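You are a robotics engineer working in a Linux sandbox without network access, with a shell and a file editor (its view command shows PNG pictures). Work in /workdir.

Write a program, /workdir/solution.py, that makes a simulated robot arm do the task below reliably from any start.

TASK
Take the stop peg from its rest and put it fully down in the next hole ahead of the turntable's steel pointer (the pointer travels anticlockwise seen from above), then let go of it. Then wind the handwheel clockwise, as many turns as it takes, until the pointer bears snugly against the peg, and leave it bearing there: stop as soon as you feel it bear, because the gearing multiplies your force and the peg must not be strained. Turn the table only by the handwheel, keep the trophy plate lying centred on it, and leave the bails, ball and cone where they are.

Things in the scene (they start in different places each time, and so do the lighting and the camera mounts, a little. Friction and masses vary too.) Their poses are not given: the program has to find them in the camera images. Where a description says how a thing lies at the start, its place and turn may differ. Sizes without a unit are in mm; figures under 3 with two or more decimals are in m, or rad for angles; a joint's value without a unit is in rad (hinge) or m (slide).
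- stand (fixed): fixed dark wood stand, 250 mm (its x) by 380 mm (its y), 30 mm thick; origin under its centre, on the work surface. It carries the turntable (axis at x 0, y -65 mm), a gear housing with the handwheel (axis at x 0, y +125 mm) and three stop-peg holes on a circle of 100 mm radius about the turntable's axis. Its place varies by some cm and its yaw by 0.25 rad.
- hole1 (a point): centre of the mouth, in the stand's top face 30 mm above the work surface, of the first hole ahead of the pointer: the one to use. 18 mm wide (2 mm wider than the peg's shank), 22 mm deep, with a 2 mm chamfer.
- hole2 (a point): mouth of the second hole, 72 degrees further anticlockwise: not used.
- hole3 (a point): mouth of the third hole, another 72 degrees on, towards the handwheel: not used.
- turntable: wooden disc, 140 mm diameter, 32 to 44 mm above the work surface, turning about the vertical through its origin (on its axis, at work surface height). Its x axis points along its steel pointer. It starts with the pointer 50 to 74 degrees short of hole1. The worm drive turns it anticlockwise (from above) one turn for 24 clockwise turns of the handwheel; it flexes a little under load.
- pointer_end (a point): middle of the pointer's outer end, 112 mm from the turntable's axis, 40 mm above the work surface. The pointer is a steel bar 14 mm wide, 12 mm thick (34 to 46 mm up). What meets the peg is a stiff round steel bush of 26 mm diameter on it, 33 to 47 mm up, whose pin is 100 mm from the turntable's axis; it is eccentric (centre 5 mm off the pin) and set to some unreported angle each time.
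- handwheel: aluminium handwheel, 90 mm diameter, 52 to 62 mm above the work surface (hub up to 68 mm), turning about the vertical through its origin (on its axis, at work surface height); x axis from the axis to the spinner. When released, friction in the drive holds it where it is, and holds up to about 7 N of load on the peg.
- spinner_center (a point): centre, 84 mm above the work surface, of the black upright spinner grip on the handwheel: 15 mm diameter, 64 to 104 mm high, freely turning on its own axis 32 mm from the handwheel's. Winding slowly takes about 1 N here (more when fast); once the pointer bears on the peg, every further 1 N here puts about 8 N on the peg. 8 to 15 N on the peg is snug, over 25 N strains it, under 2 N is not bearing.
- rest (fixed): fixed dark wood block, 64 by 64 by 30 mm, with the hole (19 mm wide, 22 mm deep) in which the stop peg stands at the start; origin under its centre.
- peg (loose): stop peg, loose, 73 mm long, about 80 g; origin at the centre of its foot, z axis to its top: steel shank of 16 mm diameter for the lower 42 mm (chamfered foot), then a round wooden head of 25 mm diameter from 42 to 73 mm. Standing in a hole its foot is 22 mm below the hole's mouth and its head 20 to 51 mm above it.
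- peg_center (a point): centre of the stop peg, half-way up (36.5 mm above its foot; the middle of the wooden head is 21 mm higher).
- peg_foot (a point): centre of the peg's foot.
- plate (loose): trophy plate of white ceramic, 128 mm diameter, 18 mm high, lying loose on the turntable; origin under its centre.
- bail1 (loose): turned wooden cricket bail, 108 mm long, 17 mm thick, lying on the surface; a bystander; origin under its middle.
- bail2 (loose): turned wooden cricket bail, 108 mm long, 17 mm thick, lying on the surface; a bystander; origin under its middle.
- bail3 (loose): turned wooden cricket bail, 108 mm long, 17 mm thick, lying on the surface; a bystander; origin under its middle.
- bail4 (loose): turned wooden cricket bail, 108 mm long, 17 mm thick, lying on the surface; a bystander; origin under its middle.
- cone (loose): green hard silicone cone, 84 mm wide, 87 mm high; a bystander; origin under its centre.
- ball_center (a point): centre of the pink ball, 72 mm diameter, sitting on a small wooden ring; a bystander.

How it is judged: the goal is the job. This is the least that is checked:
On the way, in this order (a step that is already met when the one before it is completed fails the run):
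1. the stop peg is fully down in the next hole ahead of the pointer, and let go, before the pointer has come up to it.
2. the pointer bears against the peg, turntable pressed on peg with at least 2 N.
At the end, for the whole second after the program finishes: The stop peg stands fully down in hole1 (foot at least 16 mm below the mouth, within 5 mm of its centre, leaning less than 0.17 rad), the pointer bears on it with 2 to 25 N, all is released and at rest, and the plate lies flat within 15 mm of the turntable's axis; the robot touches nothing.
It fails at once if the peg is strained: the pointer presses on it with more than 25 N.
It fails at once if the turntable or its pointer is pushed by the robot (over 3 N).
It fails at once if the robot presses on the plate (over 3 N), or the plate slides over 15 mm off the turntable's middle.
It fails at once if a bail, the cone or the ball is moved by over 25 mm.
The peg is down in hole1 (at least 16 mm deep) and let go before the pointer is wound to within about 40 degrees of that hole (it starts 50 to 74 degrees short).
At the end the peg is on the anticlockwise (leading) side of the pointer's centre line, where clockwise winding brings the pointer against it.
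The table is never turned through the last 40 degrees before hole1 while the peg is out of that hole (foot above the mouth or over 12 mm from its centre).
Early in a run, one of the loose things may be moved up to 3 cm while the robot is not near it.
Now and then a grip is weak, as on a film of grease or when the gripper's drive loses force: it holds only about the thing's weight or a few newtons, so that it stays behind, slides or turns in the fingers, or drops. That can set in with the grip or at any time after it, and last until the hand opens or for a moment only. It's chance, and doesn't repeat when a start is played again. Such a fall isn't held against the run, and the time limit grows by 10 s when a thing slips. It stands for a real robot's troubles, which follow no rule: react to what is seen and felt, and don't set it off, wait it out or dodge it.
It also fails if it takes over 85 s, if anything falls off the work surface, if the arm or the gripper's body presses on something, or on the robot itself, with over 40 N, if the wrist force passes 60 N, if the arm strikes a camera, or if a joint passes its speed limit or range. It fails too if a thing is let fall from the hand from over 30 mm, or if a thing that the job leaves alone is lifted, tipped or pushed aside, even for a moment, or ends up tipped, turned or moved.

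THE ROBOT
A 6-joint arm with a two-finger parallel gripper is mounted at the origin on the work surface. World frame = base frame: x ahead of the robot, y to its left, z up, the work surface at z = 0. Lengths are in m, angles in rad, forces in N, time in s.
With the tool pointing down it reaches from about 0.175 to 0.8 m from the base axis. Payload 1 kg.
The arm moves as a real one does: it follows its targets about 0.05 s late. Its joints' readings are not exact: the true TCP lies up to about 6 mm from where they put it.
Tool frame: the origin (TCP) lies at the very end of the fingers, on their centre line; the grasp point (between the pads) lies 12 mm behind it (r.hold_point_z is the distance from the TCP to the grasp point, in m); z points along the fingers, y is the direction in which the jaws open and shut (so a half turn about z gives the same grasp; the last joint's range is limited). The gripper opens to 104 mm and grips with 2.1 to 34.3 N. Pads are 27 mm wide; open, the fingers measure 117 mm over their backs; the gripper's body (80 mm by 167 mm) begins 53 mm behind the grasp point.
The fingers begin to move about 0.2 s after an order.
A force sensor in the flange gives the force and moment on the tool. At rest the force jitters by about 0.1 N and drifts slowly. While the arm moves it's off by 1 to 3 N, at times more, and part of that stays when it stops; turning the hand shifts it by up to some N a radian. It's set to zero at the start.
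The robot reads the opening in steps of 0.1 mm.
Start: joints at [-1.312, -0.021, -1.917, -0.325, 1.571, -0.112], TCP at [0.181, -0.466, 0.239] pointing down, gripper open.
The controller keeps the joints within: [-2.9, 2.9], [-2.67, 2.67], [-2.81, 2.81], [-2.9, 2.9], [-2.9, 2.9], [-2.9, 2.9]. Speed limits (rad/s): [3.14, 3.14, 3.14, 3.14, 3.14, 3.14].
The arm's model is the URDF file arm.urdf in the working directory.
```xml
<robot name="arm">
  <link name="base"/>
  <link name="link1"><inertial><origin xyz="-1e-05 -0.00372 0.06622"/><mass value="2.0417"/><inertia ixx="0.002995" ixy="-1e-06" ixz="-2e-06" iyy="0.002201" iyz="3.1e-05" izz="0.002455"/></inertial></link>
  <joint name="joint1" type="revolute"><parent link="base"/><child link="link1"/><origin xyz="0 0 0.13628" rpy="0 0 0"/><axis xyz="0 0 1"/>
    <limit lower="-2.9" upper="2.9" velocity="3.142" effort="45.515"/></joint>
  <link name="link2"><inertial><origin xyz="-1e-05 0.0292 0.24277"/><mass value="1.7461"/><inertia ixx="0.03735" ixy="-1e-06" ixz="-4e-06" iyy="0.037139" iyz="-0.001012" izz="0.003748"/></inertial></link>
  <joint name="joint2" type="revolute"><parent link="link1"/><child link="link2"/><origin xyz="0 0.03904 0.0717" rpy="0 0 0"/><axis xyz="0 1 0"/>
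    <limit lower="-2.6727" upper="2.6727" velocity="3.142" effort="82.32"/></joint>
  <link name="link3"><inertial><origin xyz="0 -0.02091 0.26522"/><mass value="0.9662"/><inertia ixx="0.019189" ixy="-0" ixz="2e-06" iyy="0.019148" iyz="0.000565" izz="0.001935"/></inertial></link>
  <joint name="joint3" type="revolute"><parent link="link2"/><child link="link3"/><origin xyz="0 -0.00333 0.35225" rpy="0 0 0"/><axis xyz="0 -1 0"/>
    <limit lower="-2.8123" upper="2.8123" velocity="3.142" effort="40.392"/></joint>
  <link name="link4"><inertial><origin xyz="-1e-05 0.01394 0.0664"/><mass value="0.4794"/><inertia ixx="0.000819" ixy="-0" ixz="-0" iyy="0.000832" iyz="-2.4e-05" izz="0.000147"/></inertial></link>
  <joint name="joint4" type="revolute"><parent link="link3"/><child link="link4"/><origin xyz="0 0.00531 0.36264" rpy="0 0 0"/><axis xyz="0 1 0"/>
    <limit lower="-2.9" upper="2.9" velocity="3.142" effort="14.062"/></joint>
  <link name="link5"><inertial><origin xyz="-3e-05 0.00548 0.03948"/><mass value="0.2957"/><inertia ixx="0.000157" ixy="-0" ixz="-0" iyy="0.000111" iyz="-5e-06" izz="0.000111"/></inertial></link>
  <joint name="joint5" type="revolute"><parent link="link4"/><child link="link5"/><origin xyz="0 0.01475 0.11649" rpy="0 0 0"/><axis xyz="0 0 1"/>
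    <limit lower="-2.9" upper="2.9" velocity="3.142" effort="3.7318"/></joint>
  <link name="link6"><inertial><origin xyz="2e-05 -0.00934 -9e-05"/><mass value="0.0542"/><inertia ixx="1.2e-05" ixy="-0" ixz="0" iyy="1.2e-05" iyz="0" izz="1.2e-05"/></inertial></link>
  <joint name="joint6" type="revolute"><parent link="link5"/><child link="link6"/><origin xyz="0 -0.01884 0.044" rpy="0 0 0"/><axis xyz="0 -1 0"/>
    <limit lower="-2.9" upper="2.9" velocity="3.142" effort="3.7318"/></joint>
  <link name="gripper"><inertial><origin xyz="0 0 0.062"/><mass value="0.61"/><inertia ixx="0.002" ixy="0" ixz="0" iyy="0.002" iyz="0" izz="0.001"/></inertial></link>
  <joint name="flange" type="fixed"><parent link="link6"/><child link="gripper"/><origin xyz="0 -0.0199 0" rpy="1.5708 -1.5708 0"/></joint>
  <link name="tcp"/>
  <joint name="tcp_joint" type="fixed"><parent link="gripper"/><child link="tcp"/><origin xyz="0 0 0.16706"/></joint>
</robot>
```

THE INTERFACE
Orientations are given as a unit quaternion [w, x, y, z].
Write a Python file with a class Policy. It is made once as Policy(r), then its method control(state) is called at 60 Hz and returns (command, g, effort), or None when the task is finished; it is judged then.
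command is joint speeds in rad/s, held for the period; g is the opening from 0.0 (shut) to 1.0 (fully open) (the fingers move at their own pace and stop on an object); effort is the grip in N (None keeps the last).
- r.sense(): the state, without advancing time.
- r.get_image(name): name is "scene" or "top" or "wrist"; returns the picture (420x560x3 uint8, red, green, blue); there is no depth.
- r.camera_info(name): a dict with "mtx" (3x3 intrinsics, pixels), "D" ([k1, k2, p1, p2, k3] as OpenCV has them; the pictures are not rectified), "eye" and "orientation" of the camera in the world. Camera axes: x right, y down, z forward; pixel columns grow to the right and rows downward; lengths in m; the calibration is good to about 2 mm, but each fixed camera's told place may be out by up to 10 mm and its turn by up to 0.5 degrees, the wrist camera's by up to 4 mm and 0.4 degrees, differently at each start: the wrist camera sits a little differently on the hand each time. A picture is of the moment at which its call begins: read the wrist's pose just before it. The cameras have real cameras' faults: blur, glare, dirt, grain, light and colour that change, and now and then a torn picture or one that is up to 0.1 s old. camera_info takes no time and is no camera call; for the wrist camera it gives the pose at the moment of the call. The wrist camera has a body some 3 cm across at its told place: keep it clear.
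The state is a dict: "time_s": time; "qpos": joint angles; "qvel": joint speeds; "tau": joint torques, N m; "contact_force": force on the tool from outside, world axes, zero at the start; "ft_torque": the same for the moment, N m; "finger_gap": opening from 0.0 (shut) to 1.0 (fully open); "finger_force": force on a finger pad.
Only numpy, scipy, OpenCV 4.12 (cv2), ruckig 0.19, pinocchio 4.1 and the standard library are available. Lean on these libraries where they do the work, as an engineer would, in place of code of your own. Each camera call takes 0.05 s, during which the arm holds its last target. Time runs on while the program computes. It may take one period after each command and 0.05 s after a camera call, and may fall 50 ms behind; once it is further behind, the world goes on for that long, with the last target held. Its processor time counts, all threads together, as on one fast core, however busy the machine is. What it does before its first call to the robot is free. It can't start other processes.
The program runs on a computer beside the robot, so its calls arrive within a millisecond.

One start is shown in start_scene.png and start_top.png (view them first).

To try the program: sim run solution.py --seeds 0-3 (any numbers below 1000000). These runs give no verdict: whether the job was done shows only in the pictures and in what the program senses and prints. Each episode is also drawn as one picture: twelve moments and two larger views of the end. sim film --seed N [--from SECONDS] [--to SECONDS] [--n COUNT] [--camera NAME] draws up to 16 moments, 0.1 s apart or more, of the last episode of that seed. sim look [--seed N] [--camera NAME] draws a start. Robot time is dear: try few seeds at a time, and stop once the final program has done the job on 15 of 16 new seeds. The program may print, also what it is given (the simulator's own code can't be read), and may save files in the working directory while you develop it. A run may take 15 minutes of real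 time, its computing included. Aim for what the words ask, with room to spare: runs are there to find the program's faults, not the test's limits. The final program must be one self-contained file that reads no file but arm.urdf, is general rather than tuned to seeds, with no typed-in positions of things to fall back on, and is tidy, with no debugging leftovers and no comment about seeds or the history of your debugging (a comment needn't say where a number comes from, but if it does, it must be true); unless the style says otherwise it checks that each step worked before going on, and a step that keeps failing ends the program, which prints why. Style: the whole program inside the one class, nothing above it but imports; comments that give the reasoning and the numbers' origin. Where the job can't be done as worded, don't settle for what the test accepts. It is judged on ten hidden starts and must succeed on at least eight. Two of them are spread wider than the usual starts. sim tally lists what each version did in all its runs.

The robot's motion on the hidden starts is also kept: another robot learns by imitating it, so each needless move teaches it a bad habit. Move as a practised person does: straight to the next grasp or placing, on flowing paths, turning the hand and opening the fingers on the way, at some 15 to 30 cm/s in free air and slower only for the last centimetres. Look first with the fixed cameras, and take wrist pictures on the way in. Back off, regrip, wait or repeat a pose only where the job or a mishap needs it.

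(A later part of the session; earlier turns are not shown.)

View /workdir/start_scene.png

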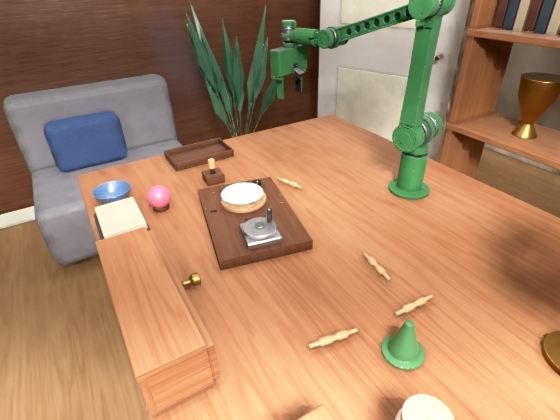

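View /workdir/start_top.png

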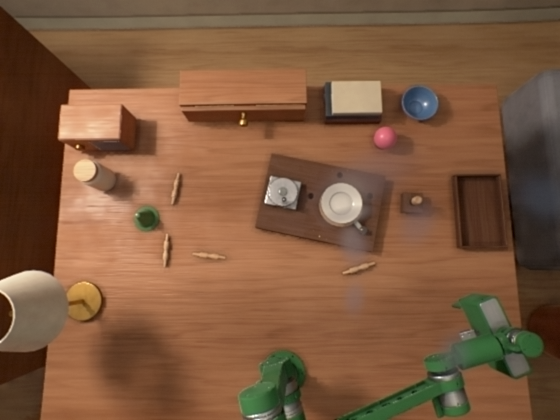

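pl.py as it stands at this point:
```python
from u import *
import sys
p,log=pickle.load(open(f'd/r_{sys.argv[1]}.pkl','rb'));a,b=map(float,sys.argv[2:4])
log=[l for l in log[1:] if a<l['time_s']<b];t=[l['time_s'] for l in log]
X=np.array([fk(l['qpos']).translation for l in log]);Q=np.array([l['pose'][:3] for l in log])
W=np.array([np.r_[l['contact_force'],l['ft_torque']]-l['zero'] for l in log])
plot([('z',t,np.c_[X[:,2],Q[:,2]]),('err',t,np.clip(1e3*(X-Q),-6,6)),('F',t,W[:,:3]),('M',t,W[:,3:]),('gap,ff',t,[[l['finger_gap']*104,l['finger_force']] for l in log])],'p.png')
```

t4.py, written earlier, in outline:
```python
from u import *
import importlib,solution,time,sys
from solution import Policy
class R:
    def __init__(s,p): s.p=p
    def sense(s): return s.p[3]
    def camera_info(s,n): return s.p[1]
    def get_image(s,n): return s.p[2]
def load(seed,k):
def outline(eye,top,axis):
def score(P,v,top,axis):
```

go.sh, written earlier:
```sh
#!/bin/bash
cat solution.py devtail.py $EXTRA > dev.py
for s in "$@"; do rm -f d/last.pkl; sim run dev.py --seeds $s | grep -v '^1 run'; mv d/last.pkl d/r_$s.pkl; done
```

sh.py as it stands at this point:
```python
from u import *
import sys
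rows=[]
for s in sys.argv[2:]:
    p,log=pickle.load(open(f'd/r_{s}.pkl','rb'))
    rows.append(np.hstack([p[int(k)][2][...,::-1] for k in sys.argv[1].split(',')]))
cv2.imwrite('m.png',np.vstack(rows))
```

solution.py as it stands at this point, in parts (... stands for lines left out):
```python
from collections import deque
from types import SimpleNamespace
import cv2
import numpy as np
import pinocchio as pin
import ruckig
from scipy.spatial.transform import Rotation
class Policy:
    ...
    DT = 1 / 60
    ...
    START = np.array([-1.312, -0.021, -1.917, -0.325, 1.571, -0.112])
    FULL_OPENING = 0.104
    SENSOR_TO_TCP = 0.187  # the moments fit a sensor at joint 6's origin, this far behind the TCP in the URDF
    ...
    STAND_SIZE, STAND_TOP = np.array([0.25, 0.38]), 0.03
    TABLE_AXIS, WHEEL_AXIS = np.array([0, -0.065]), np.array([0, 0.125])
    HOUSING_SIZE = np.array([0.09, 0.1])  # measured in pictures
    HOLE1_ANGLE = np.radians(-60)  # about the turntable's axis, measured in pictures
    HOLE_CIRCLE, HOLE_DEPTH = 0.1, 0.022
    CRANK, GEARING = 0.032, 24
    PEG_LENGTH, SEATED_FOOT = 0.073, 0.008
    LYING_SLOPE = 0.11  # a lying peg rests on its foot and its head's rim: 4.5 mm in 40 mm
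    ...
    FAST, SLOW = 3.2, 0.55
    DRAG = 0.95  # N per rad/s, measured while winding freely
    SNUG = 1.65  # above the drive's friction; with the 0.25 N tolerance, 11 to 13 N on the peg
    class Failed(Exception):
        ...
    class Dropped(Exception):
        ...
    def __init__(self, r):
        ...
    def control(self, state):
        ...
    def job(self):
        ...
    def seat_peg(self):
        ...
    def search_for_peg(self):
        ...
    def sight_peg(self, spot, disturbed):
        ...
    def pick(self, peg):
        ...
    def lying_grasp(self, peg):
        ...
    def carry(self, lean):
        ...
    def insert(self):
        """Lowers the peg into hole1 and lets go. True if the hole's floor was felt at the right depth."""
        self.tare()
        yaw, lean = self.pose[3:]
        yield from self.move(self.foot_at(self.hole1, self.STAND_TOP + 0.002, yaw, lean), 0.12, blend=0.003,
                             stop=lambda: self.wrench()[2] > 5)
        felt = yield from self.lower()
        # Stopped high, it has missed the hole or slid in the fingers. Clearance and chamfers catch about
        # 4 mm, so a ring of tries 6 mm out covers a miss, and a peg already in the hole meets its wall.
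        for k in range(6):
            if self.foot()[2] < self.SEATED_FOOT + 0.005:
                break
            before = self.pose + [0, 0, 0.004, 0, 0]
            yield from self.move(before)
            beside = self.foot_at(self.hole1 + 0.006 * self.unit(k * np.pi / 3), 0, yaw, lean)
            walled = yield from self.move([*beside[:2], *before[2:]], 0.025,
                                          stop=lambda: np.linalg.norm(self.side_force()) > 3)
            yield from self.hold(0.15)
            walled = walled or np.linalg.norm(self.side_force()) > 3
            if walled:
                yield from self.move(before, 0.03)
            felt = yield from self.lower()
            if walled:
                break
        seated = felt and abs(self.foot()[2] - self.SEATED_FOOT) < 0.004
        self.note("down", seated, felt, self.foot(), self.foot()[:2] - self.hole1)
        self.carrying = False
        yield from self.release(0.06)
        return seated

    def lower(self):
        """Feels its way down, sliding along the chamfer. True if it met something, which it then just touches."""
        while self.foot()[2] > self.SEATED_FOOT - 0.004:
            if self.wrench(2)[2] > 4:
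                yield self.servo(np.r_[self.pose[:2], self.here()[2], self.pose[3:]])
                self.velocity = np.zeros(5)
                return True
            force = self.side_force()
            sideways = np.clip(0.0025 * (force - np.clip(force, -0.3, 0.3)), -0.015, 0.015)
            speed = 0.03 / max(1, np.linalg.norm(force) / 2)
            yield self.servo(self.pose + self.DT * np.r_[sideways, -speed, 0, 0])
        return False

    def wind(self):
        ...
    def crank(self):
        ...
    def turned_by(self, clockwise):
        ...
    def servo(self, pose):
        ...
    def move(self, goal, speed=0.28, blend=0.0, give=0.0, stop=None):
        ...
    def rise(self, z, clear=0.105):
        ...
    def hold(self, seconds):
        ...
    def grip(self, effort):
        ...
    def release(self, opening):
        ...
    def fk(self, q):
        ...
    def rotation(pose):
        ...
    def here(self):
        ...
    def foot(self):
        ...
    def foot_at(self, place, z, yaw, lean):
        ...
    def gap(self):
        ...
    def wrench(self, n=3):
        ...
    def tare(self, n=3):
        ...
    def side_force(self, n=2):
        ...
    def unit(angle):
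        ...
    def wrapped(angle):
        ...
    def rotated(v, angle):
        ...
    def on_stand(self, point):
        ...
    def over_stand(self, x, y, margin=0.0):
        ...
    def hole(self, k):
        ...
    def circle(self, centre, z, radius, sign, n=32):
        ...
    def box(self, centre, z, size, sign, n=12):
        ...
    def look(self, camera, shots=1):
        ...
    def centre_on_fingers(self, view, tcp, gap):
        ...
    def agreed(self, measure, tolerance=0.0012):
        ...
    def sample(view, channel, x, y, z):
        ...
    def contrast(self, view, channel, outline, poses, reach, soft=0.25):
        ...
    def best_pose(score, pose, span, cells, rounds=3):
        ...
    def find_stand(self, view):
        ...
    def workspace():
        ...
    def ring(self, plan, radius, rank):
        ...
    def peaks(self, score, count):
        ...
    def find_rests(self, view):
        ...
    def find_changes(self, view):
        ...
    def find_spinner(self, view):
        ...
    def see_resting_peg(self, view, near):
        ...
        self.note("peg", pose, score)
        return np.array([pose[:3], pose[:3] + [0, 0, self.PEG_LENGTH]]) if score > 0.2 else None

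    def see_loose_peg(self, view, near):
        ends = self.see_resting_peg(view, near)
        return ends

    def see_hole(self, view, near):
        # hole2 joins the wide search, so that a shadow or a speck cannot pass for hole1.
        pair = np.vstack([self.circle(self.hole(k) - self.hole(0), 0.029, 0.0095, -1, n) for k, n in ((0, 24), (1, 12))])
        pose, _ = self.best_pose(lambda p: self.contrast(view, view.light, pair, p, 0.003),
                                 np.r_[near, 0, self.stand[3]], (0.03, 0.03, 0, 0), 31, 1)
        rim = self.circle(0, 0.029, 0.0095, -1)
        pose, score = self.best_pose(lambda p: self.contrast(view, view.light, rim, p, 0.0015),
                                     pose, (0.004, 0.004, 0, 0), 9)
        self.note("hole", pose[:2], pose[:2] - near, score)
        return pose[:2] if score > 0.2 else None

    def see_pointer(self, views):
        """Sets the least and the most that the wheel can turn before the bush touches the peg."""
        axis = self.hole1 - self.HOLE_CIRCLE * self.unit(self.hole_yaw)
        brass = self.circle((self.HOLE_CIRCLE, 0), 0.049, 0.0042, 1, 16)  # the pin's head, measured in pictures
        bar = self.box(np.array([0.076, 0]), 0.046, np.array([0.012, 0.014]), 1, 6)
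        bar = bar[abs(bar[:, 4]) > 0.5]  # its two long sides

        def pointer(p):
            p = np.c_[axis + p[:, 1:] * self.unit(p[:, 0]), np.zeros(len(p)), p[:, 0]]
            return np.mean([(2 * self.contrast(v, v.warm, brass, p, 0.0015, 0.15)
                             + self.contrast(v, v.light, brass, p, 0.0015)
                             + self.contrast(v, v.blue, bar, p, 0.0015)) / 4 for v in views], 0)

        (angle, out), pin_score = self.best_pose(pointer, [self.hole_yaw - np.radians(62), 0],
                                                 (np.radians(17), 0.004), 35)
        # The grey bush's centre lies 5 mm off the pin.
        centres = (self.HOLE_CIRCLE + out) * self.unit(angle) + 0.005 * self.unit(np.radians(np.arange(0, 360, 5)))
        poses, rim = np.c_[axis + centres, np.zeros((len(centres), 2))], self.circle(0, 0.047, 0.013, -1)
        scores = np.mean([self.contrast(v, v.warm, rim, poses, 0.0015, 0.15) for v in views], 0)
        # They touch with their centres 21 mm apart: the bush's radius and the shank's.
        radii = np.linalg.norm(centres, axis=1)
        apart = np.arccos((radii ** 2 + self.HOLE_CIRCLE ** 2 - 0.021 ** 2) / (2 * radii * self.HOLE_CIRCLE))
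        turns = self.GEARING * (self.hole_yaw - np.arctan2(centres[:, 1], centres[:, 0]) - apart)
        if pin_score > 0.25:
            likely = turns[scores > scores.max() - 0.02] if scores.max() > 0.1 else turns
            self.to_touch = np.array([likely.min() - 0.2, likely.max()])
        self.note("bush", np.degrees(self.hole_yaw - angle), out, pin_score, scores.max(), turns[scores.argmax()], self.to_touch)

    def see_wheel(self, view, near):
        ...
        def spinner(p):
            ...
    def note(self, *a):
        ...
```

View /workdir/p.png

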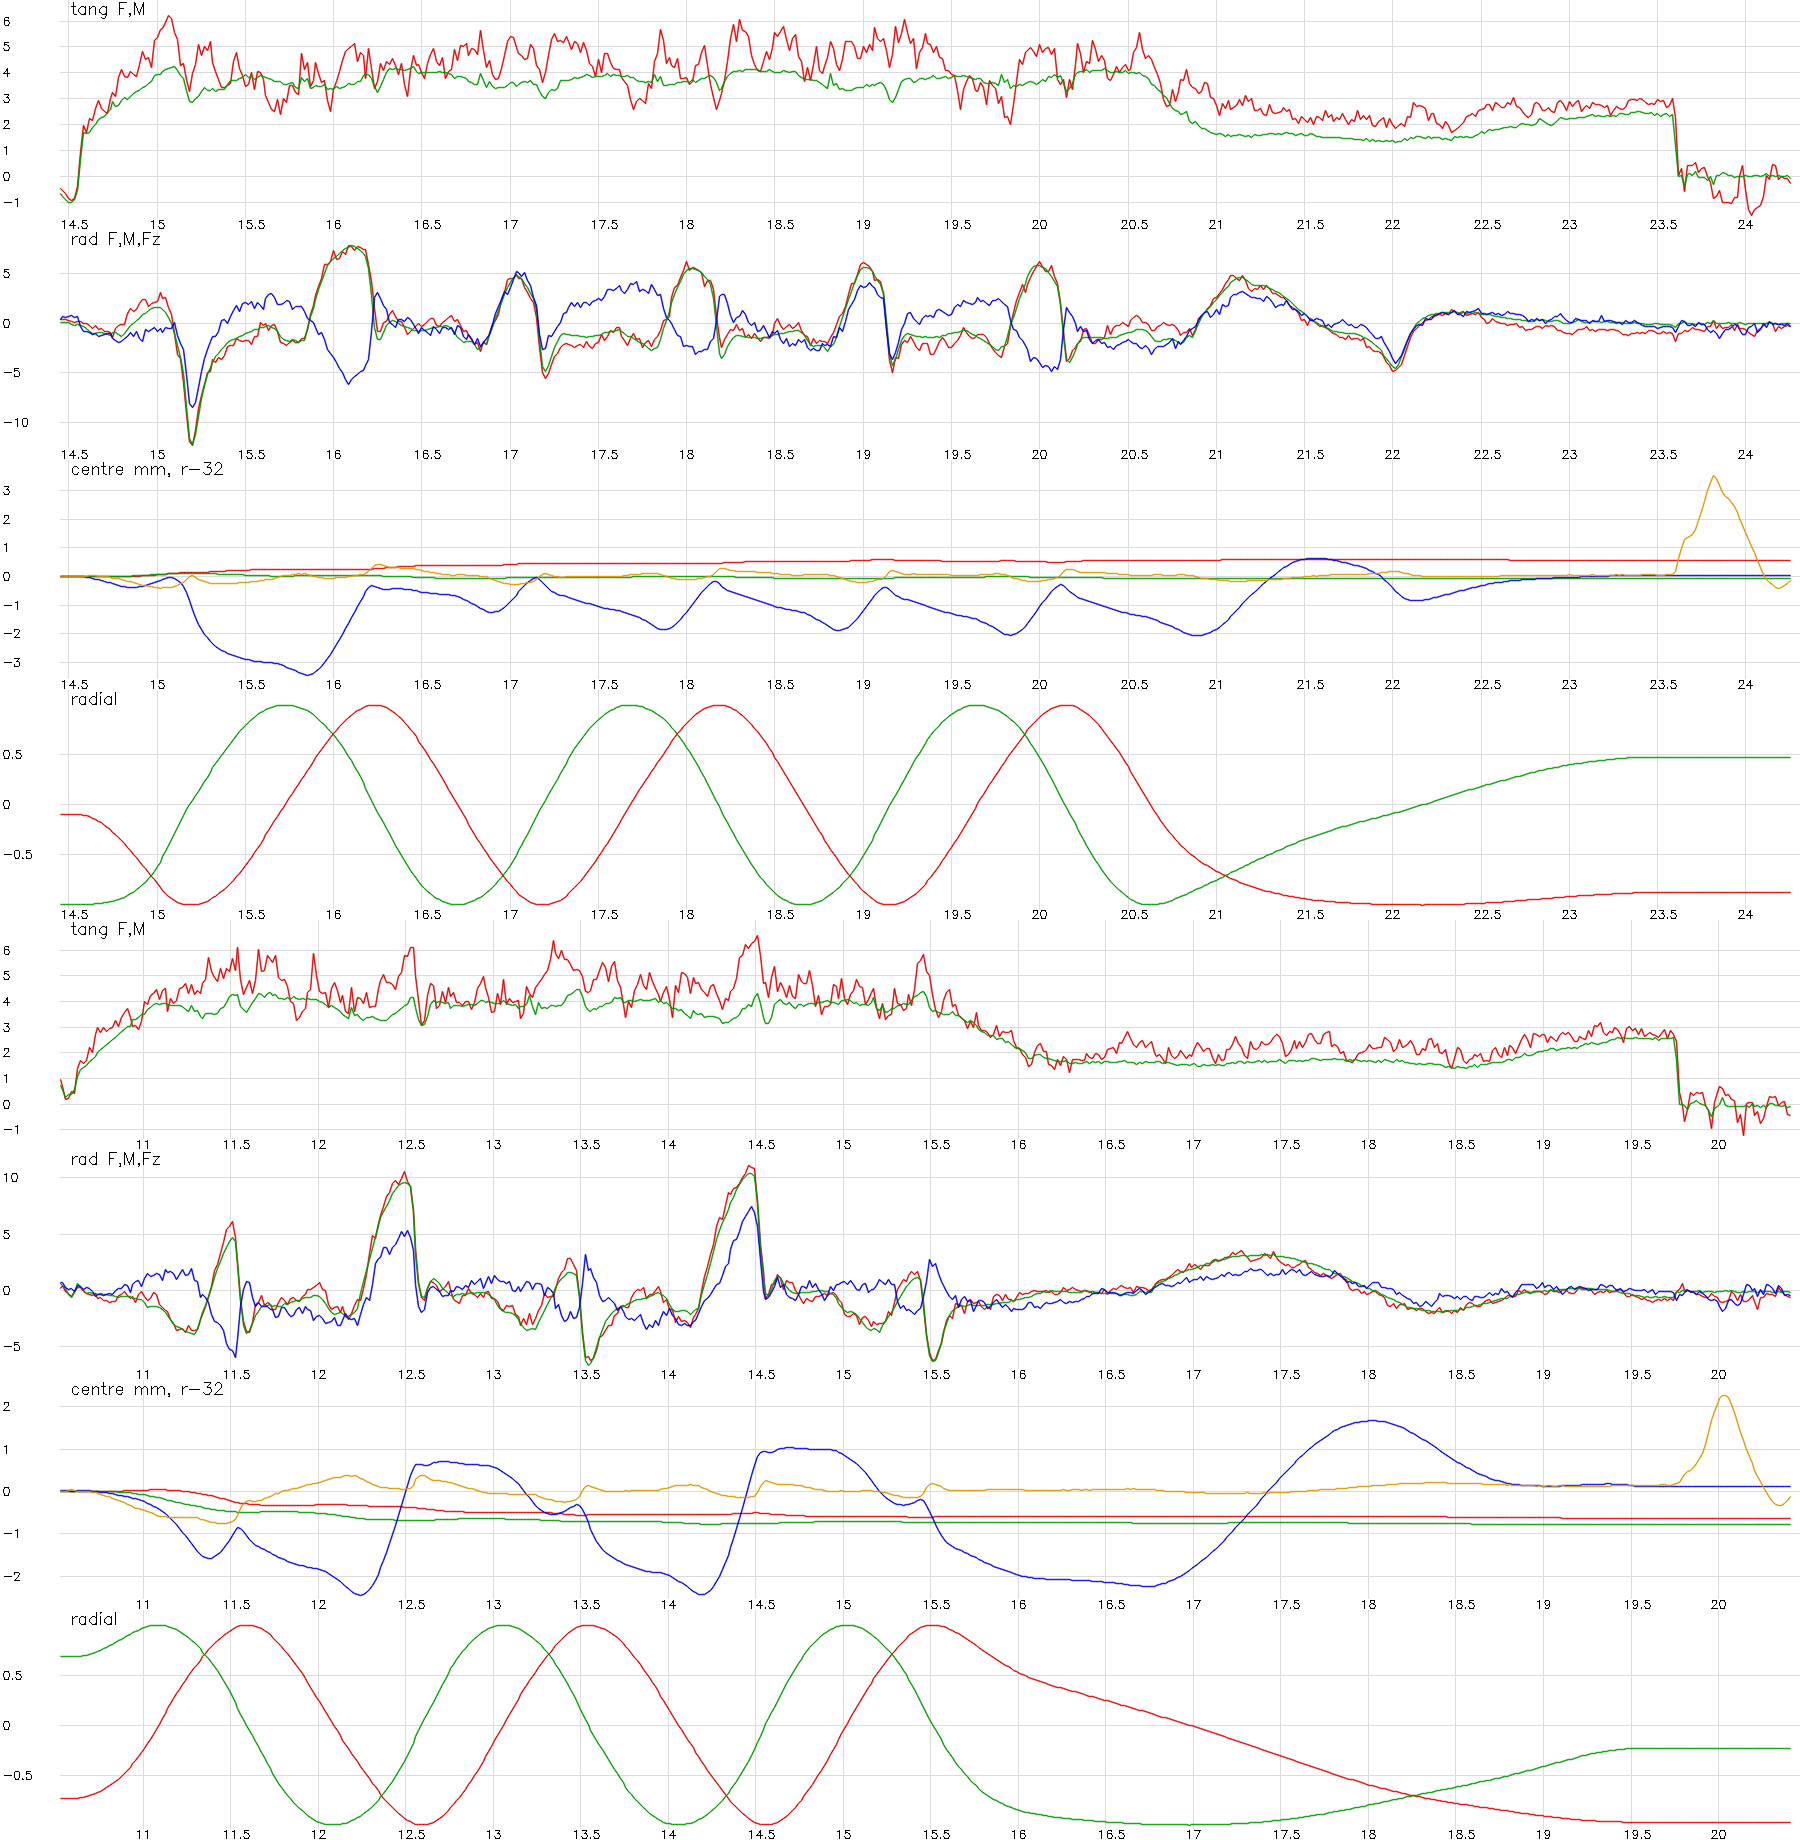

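```bash
cd /workdir; python pl.py 3 2 12; python sh.py 4,6 3 5
```

View /workdir/p.png

View /workdir/m.png

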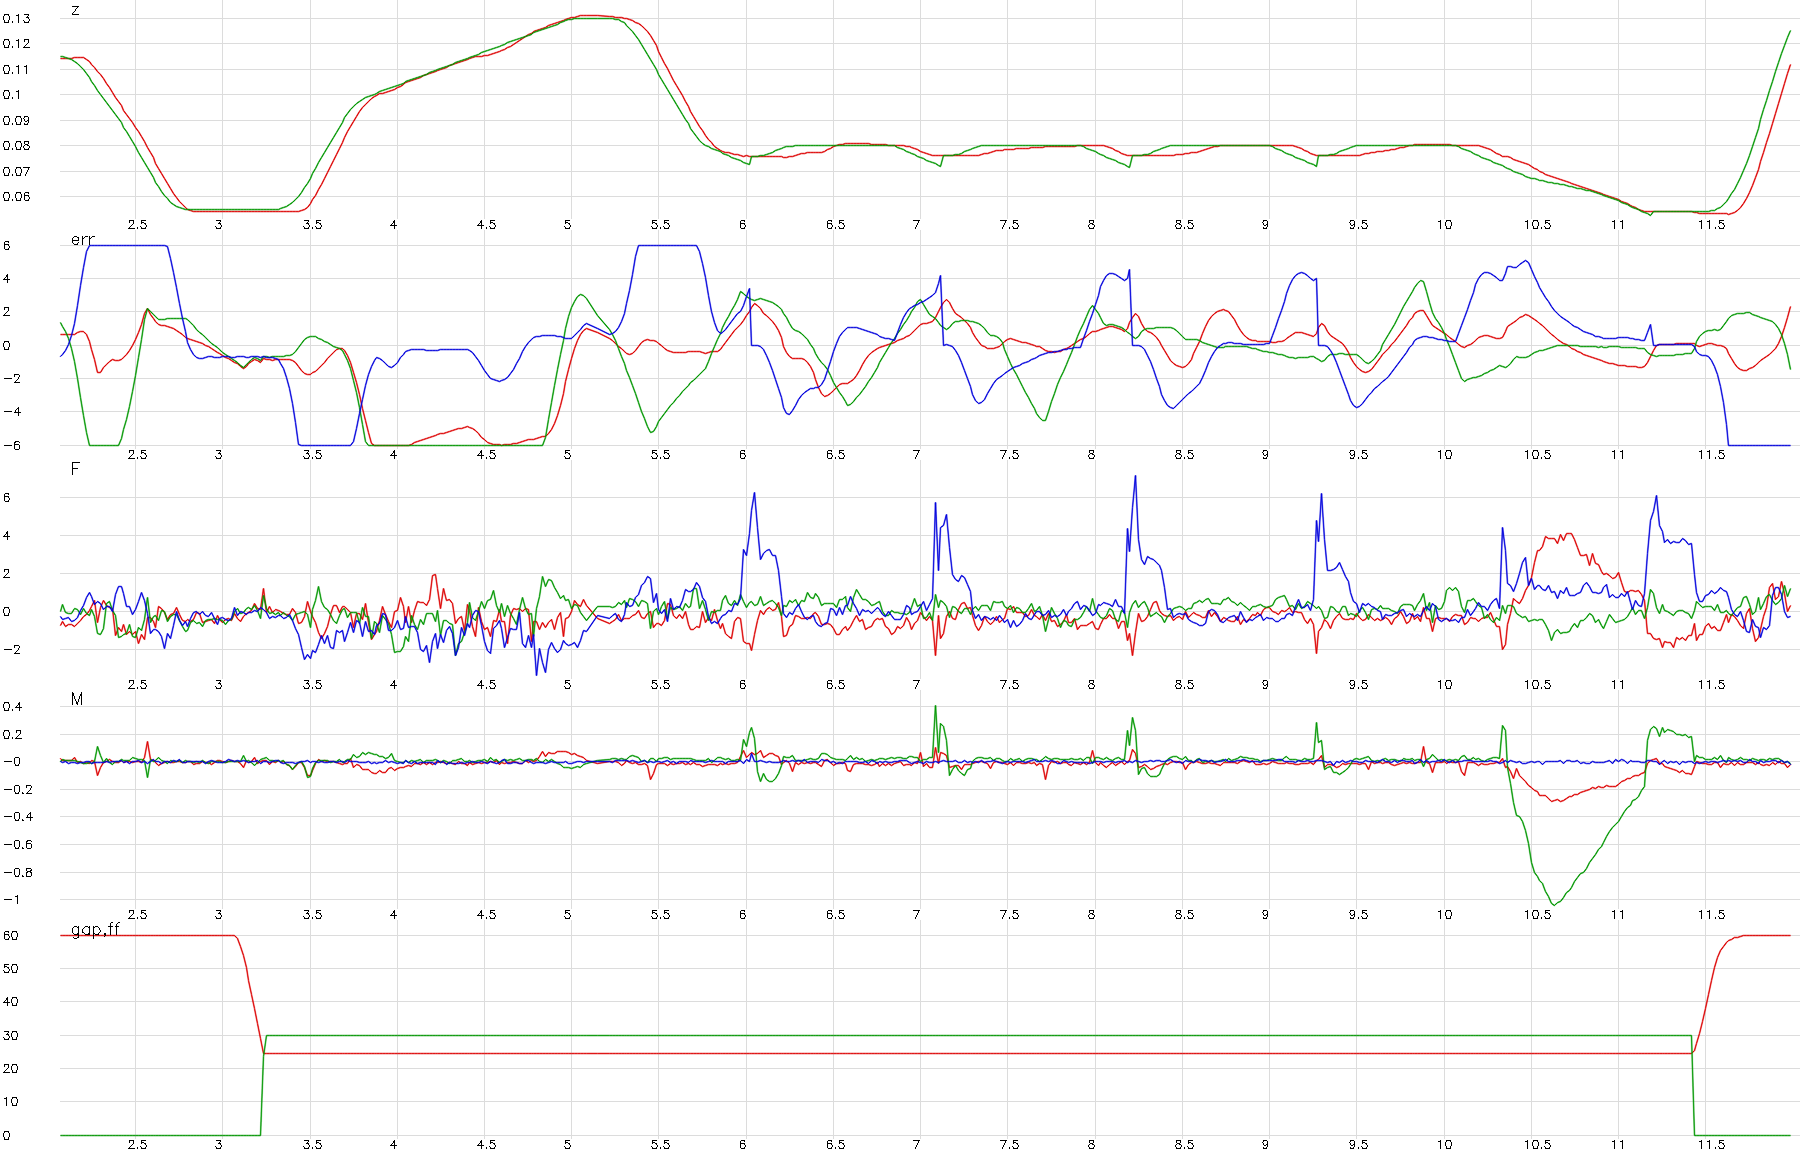

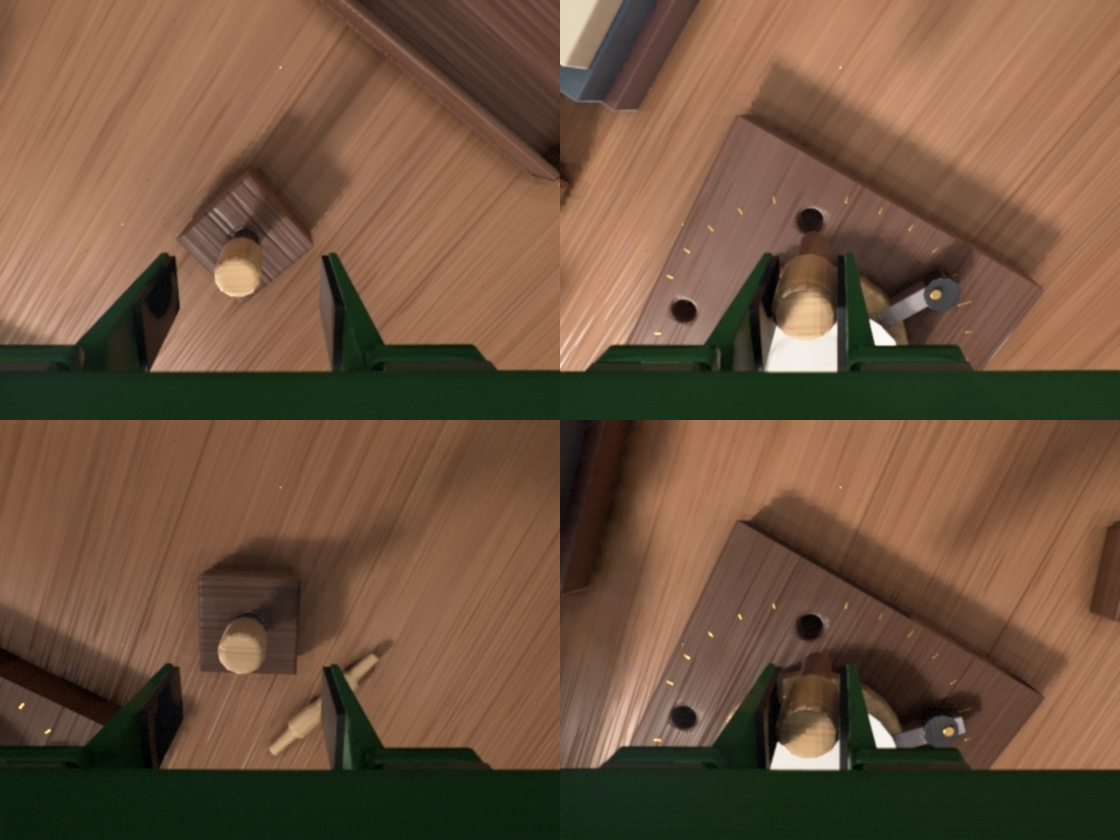

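```bash
cd /workdir; python - <<'E'
s=open('solution.py').read()
def rep(a,b):
    global s
    assert s.count(a)==1,a
    s=s.replace(a,b)
rep('''        yield from self.move(self.foot_at(self.hole1, self.STAND_TOP + 0.002, yaw, lean), 0.12, blend=0.003,
                             stop=lambda: self.wrench()[2] > 5)
        felt = yield from self.lower()
''','''        over = self.foot_at(self.hole1, self.STAND_TOP + 0.008, yaw, lean)
        if not (yield from self.move(over, 0.12, blend=0.002, stop=lambda: self.wrench()[2] > 5)):
            yield from self.line_up(over[:2])
        felt = yield from self.lower()
''')
rep('''    def lower(self):''','''    def line_up(self, place):
        """The last mm down to the mouth, no faster than joint 1's play (up to 3 mm of overshoot) settles."""
        for _ in range(75):
            miss, height = place - self.here()[:2], self.foot()[2] - self.STAND_TOP
            if height < 0.003 and np.linalg.norm(miss) < 0.0012 or self.wrench(2)[2] > 4:
                return
            commanded = height + self.pose[2] - self.here()[2]
            speed = np.clip(12 * (commanded - 2 * (np.linalg.norm(miss) - 0.0015)), 0, 0.035)
            sideways = 20 * (place + 0.6 * miss - self.pose[:2])
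            yield self.servo(self.pose + self.DT * np.r_[sideways, -speed, 0, 0])

    def lower(self):''')
rep('''            beside = self.foot_at(self.hole1 + 0.006 * self.unit(k * np.pi / 3), 0, yaw, lean)
            walled = yield from self.move([*beside[:2], *before[2:]], 0.025,
                                          stop=lambda: np.linalg.norm(self.side_force()) > 3)
            yield from self.hold(0.15)''','''            beside = over[:2] + 0.0055 * self.unit(k * np.pi / 3)
            walled = yield from self.move([*beside, *before[2:]], 0.025,
                                          stop=lambda: np.linalg.norm(self.side_force()) > 3)
            yield from self.hold(0.25)''')
rep("ring of tries 6 mm","ring of tries 5.5 mm")
rep('''        axis = self.hole1 - self.HOLE_CIRCLE * self.unit(self.hole_yaw)
''','''        # The two holes' spacing gives the true scale, which the errors in the camera's height spoil by up to 3 %.
        pair = self.hole_pair()
        (*hole, z, yaw), _ = self.best_pose(lambda p: sum(self.contrast(v, v.light, pair, p, 0.0015) for v in views),
                                            np.r_[self.hole1, 0, self.stand[3]], (0.003, 0.003, 0.008, 0.03), 7)
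        toward = yaw + self.HOLE1_ANGLE
        axis = hole - self.HOLE_CIRCLE * self.unit(toward)
''')
rep("np.zeros(len(p)), p[:, 0]]","np.full(len(p), z), p[:, 0]]")
rep("[self.hole_yaw - np.radians(62), 0],\n                                                 (np","[toward - np.radians(62), 0], (np")
rep("poses, rim = np.c_[axis + centres, np.zeros((len(centres), 2))], self","poses, rim = np.c_[axis + centres, np.tile((z, 0), (len(centres), 1))], self")
rep("(self.hole_yaw - np.arctan2(centres","(toward - np.arctan2(centres")
rep('np.degrees(self.hole_yaw - angle), out,','z, yaw-self.stand[3], np.degrees(toward - angle), out,')
rep('''        pair = np.vstack([self.circle(self.hole(k) - self.hole(0), 0.029, 0.0095, -1, n) for k, n in ((0, 24), (1, 12))])
''','''        pair = self.hole_pair()
''')
rep('''    def see_hole(''','''    def hole_pair(self):
        """The rims of hole1 and hole2, about hole1, taken half-way down the chamfer."""
        return np.vstack([self.circle(self.hole(k) - self.hole(0), 0.029, 0.0095, -1, 20) for k in (0, 1)])

    def see_hole(''')
open('solution.py','w').write(s)
E
cat > t6.py <<'E'
from t4 import *
for s,k,h,yaw,b in [(0,4,(.5985,-.0478),-.06,17.10),(9,4,(.6026,-.1294),.14,26.90),(2,4,(.6081,-.1303),-.205,22.90),(3,5,(.6656,-.1537),.1,20.82),(4,5,(.631,-.0924),-.22,17.87),(5,5,(.646,-.1925),-.115,26.07),(6,5,(.562,-.1193),-.05,20.71)]:
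    p,log=pickle.load(open(f'd/r_{s}.pkl','rb'));r=R(p[k-2]);P=Policy(r);P.look('wrist');vs=[]
    for j in(k,k+1): r.p=p[j];vs.append(P.look('wrist'))
    P.stand=np.array([0,0,0,yaw]);P.hole1=P.see_hole(vs[1],np.array(h));P.note=lambda *a:print(s,np.round(a[1:-1],4),np.round(b-a[-1],2),round(b-a[-2],2));P.see_pointer(vs)
E
python t6.py
cat > x3.py <<'E'
class Policy(Policy):
    t0=None;done=False
    def control(s,st):
        o=super().control(st)
        if s.carrying and s.t0 is None: s.t0=st['time_s']
        if o and s.t0 and DROP<st['time_s']-s.t0<DROP+.12: o=(o[0],.3,o[2])
        return o
    def sight_peg(s,spot,disturbed):
        p=yield from super().sight_peg(spot,disturbed)
        if disturbed and STOP: raise s.Failed('dev stop')
        return p
E
for p in "7 .7" "8 1.2" "10 .45" "11 1.0"; do set -- $p; (echo "DROP=$2;STOP=1"; cat x3.py) > x.py; EXTRA=x.py ./go.sh $1 | grep -v ' peg \['; done; python sh.py 6,-1 7 8 10 11
```

View /workdir/m.png

```text
0 [ 0.0033  0.015  53.     -0.0003  0.437   0.1584 15.9932] [1.37 0.73] 1.11
9 [ 0.0007 -0.0025 72.5     0.0009  0.7109  0.3636 25.6667] [1.64 0.96] 1.23
2 [ 0.0013  0.     66.25   -0.0008  0.6345  0.202  21.8532] [1.46 0.37] 1.05
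3 [ 0.002   0.01   57.25    0.0005  0.7571  0.5776 19.9347] [1.21 0.79] 0.89
4 [-0.0027  0.02   53.      0.0008  0.7087  0.5267 16.8714] [1.4  0.79] 1.0
5 [-0.002   0.005  72.25    0.0008  0.7574  0.4374 24.9582] [1.63 1.  ] 1.11
6 [ 0.004  -0.005  57.25   -0.0002  0.7029  0.251  19.5704] [1.62 0.69] 1.14
seed 7: ran (10.54 s, 0.26 s of it while the program computed)
  peaks (forces smoothed over 0.04 s; joint_speed as a share of its limit): {'wrist_N': 1.37, 'joint_speed': 0.21}
  printed:
    0.41 #2 stand [ 0.5356 -0.1256  0.      0.075 ] 0.8356 0.5562
    0.41 #2 peak [ 0.543 -0.446] 0.3147
    0.41 #2 peak [ 0.219 -0.59 ] 0.1243
    0.41 #2 peak [0.525 0.391] 0.0969
    The peg slipped out of the fingers.
    7.11 #7 peak [ 0.588 -0.311] 1.0269
    7.11 #7 peak [ 0.546 -0.53 ] 0.1628
    Giving up: dev stop
seed 7 drawn, picture: /workdir/pics/film_32_7.png
seed 8: ran (11.62 s, 0.51 s of it while the program computed)
  peaks (forces smoothed over 0.04 s; joint_speed as a share of its limit): {'wrist_N': 1.99, 'joint_speed': 0.2}
  printed:
    0.49 #2 stand [0.5275 0.0319 0.     0.14  ] 0.8309 0.5392
    0.54 #2 peak [ 0.453 -0.404] 0.4274
    0.54 #2 peak [ 0.204 -0.605] 0.1368
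    0.54 #2 peak [0.486 0.403] 0.0505
    The peg slipped out of the fingers.
    7.89 #7 peak [ 0.621 -0.173] 0.6594
    7.89 #7 peak [ 0.195 -0.56 ] 0.0636
    Giving up: dev stop
seed 8 drawn, picture: /workdir/pics/film_33_8.png
seed 10: ran (10.02 s, 0.12 s of it while the program computed)
  peaks (forces smoothed over 0.04 s; joint_speed as a share of its limit): {'wrist_N': 1.44, 'joint_speed': 0.25}
  printed:
    0.15 #2 stand [ 0.5569 -0.1319  0.     -0.025 ] 0.8566 0.5884
    0.20 #2 peak [ 0.486 -0.425] 0.4186
    0.20 #2 peak [ 0.201 -0.581] 0.1417
    0.20 #2 peak [ 0.333 -0.254] 0.0636
    The peg slipped out of the fingers.
    6.50 #7 peak [ 0.63  -0.392] 0.4634
    6.50 #7 peak [ 0.483 -0.518] 0.1407
    Giving up: dev stop
seed 10 drawn, picture: /workdir/pics/film_34_10.png
seed 11: ran (6.04 s, 0.21 s of it while the program computed)
  peaks (forces smoothed over 0.04 s; joint_speed as a share of its limit): {'wrist_N': 1.31, 'joint_speed': 0.2}
  printed:
    0.36 #2 stand [ 0.5406  0.0319  0.     -0.235 ] 0.6532 0.398
    0.36 #2 peak [ 0.597 -0.347] 0.2173
    0.36 #2 peak [ 0.204 -0.593] 0.1222
    0.36 #2 peak [ 0.585 -0.41 ] 0.0308
    The peg slipped out of the fingers.
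    Giving up: dev stop
seed 11 drawn, picture: /workdir/pics/film_35_11.png
```

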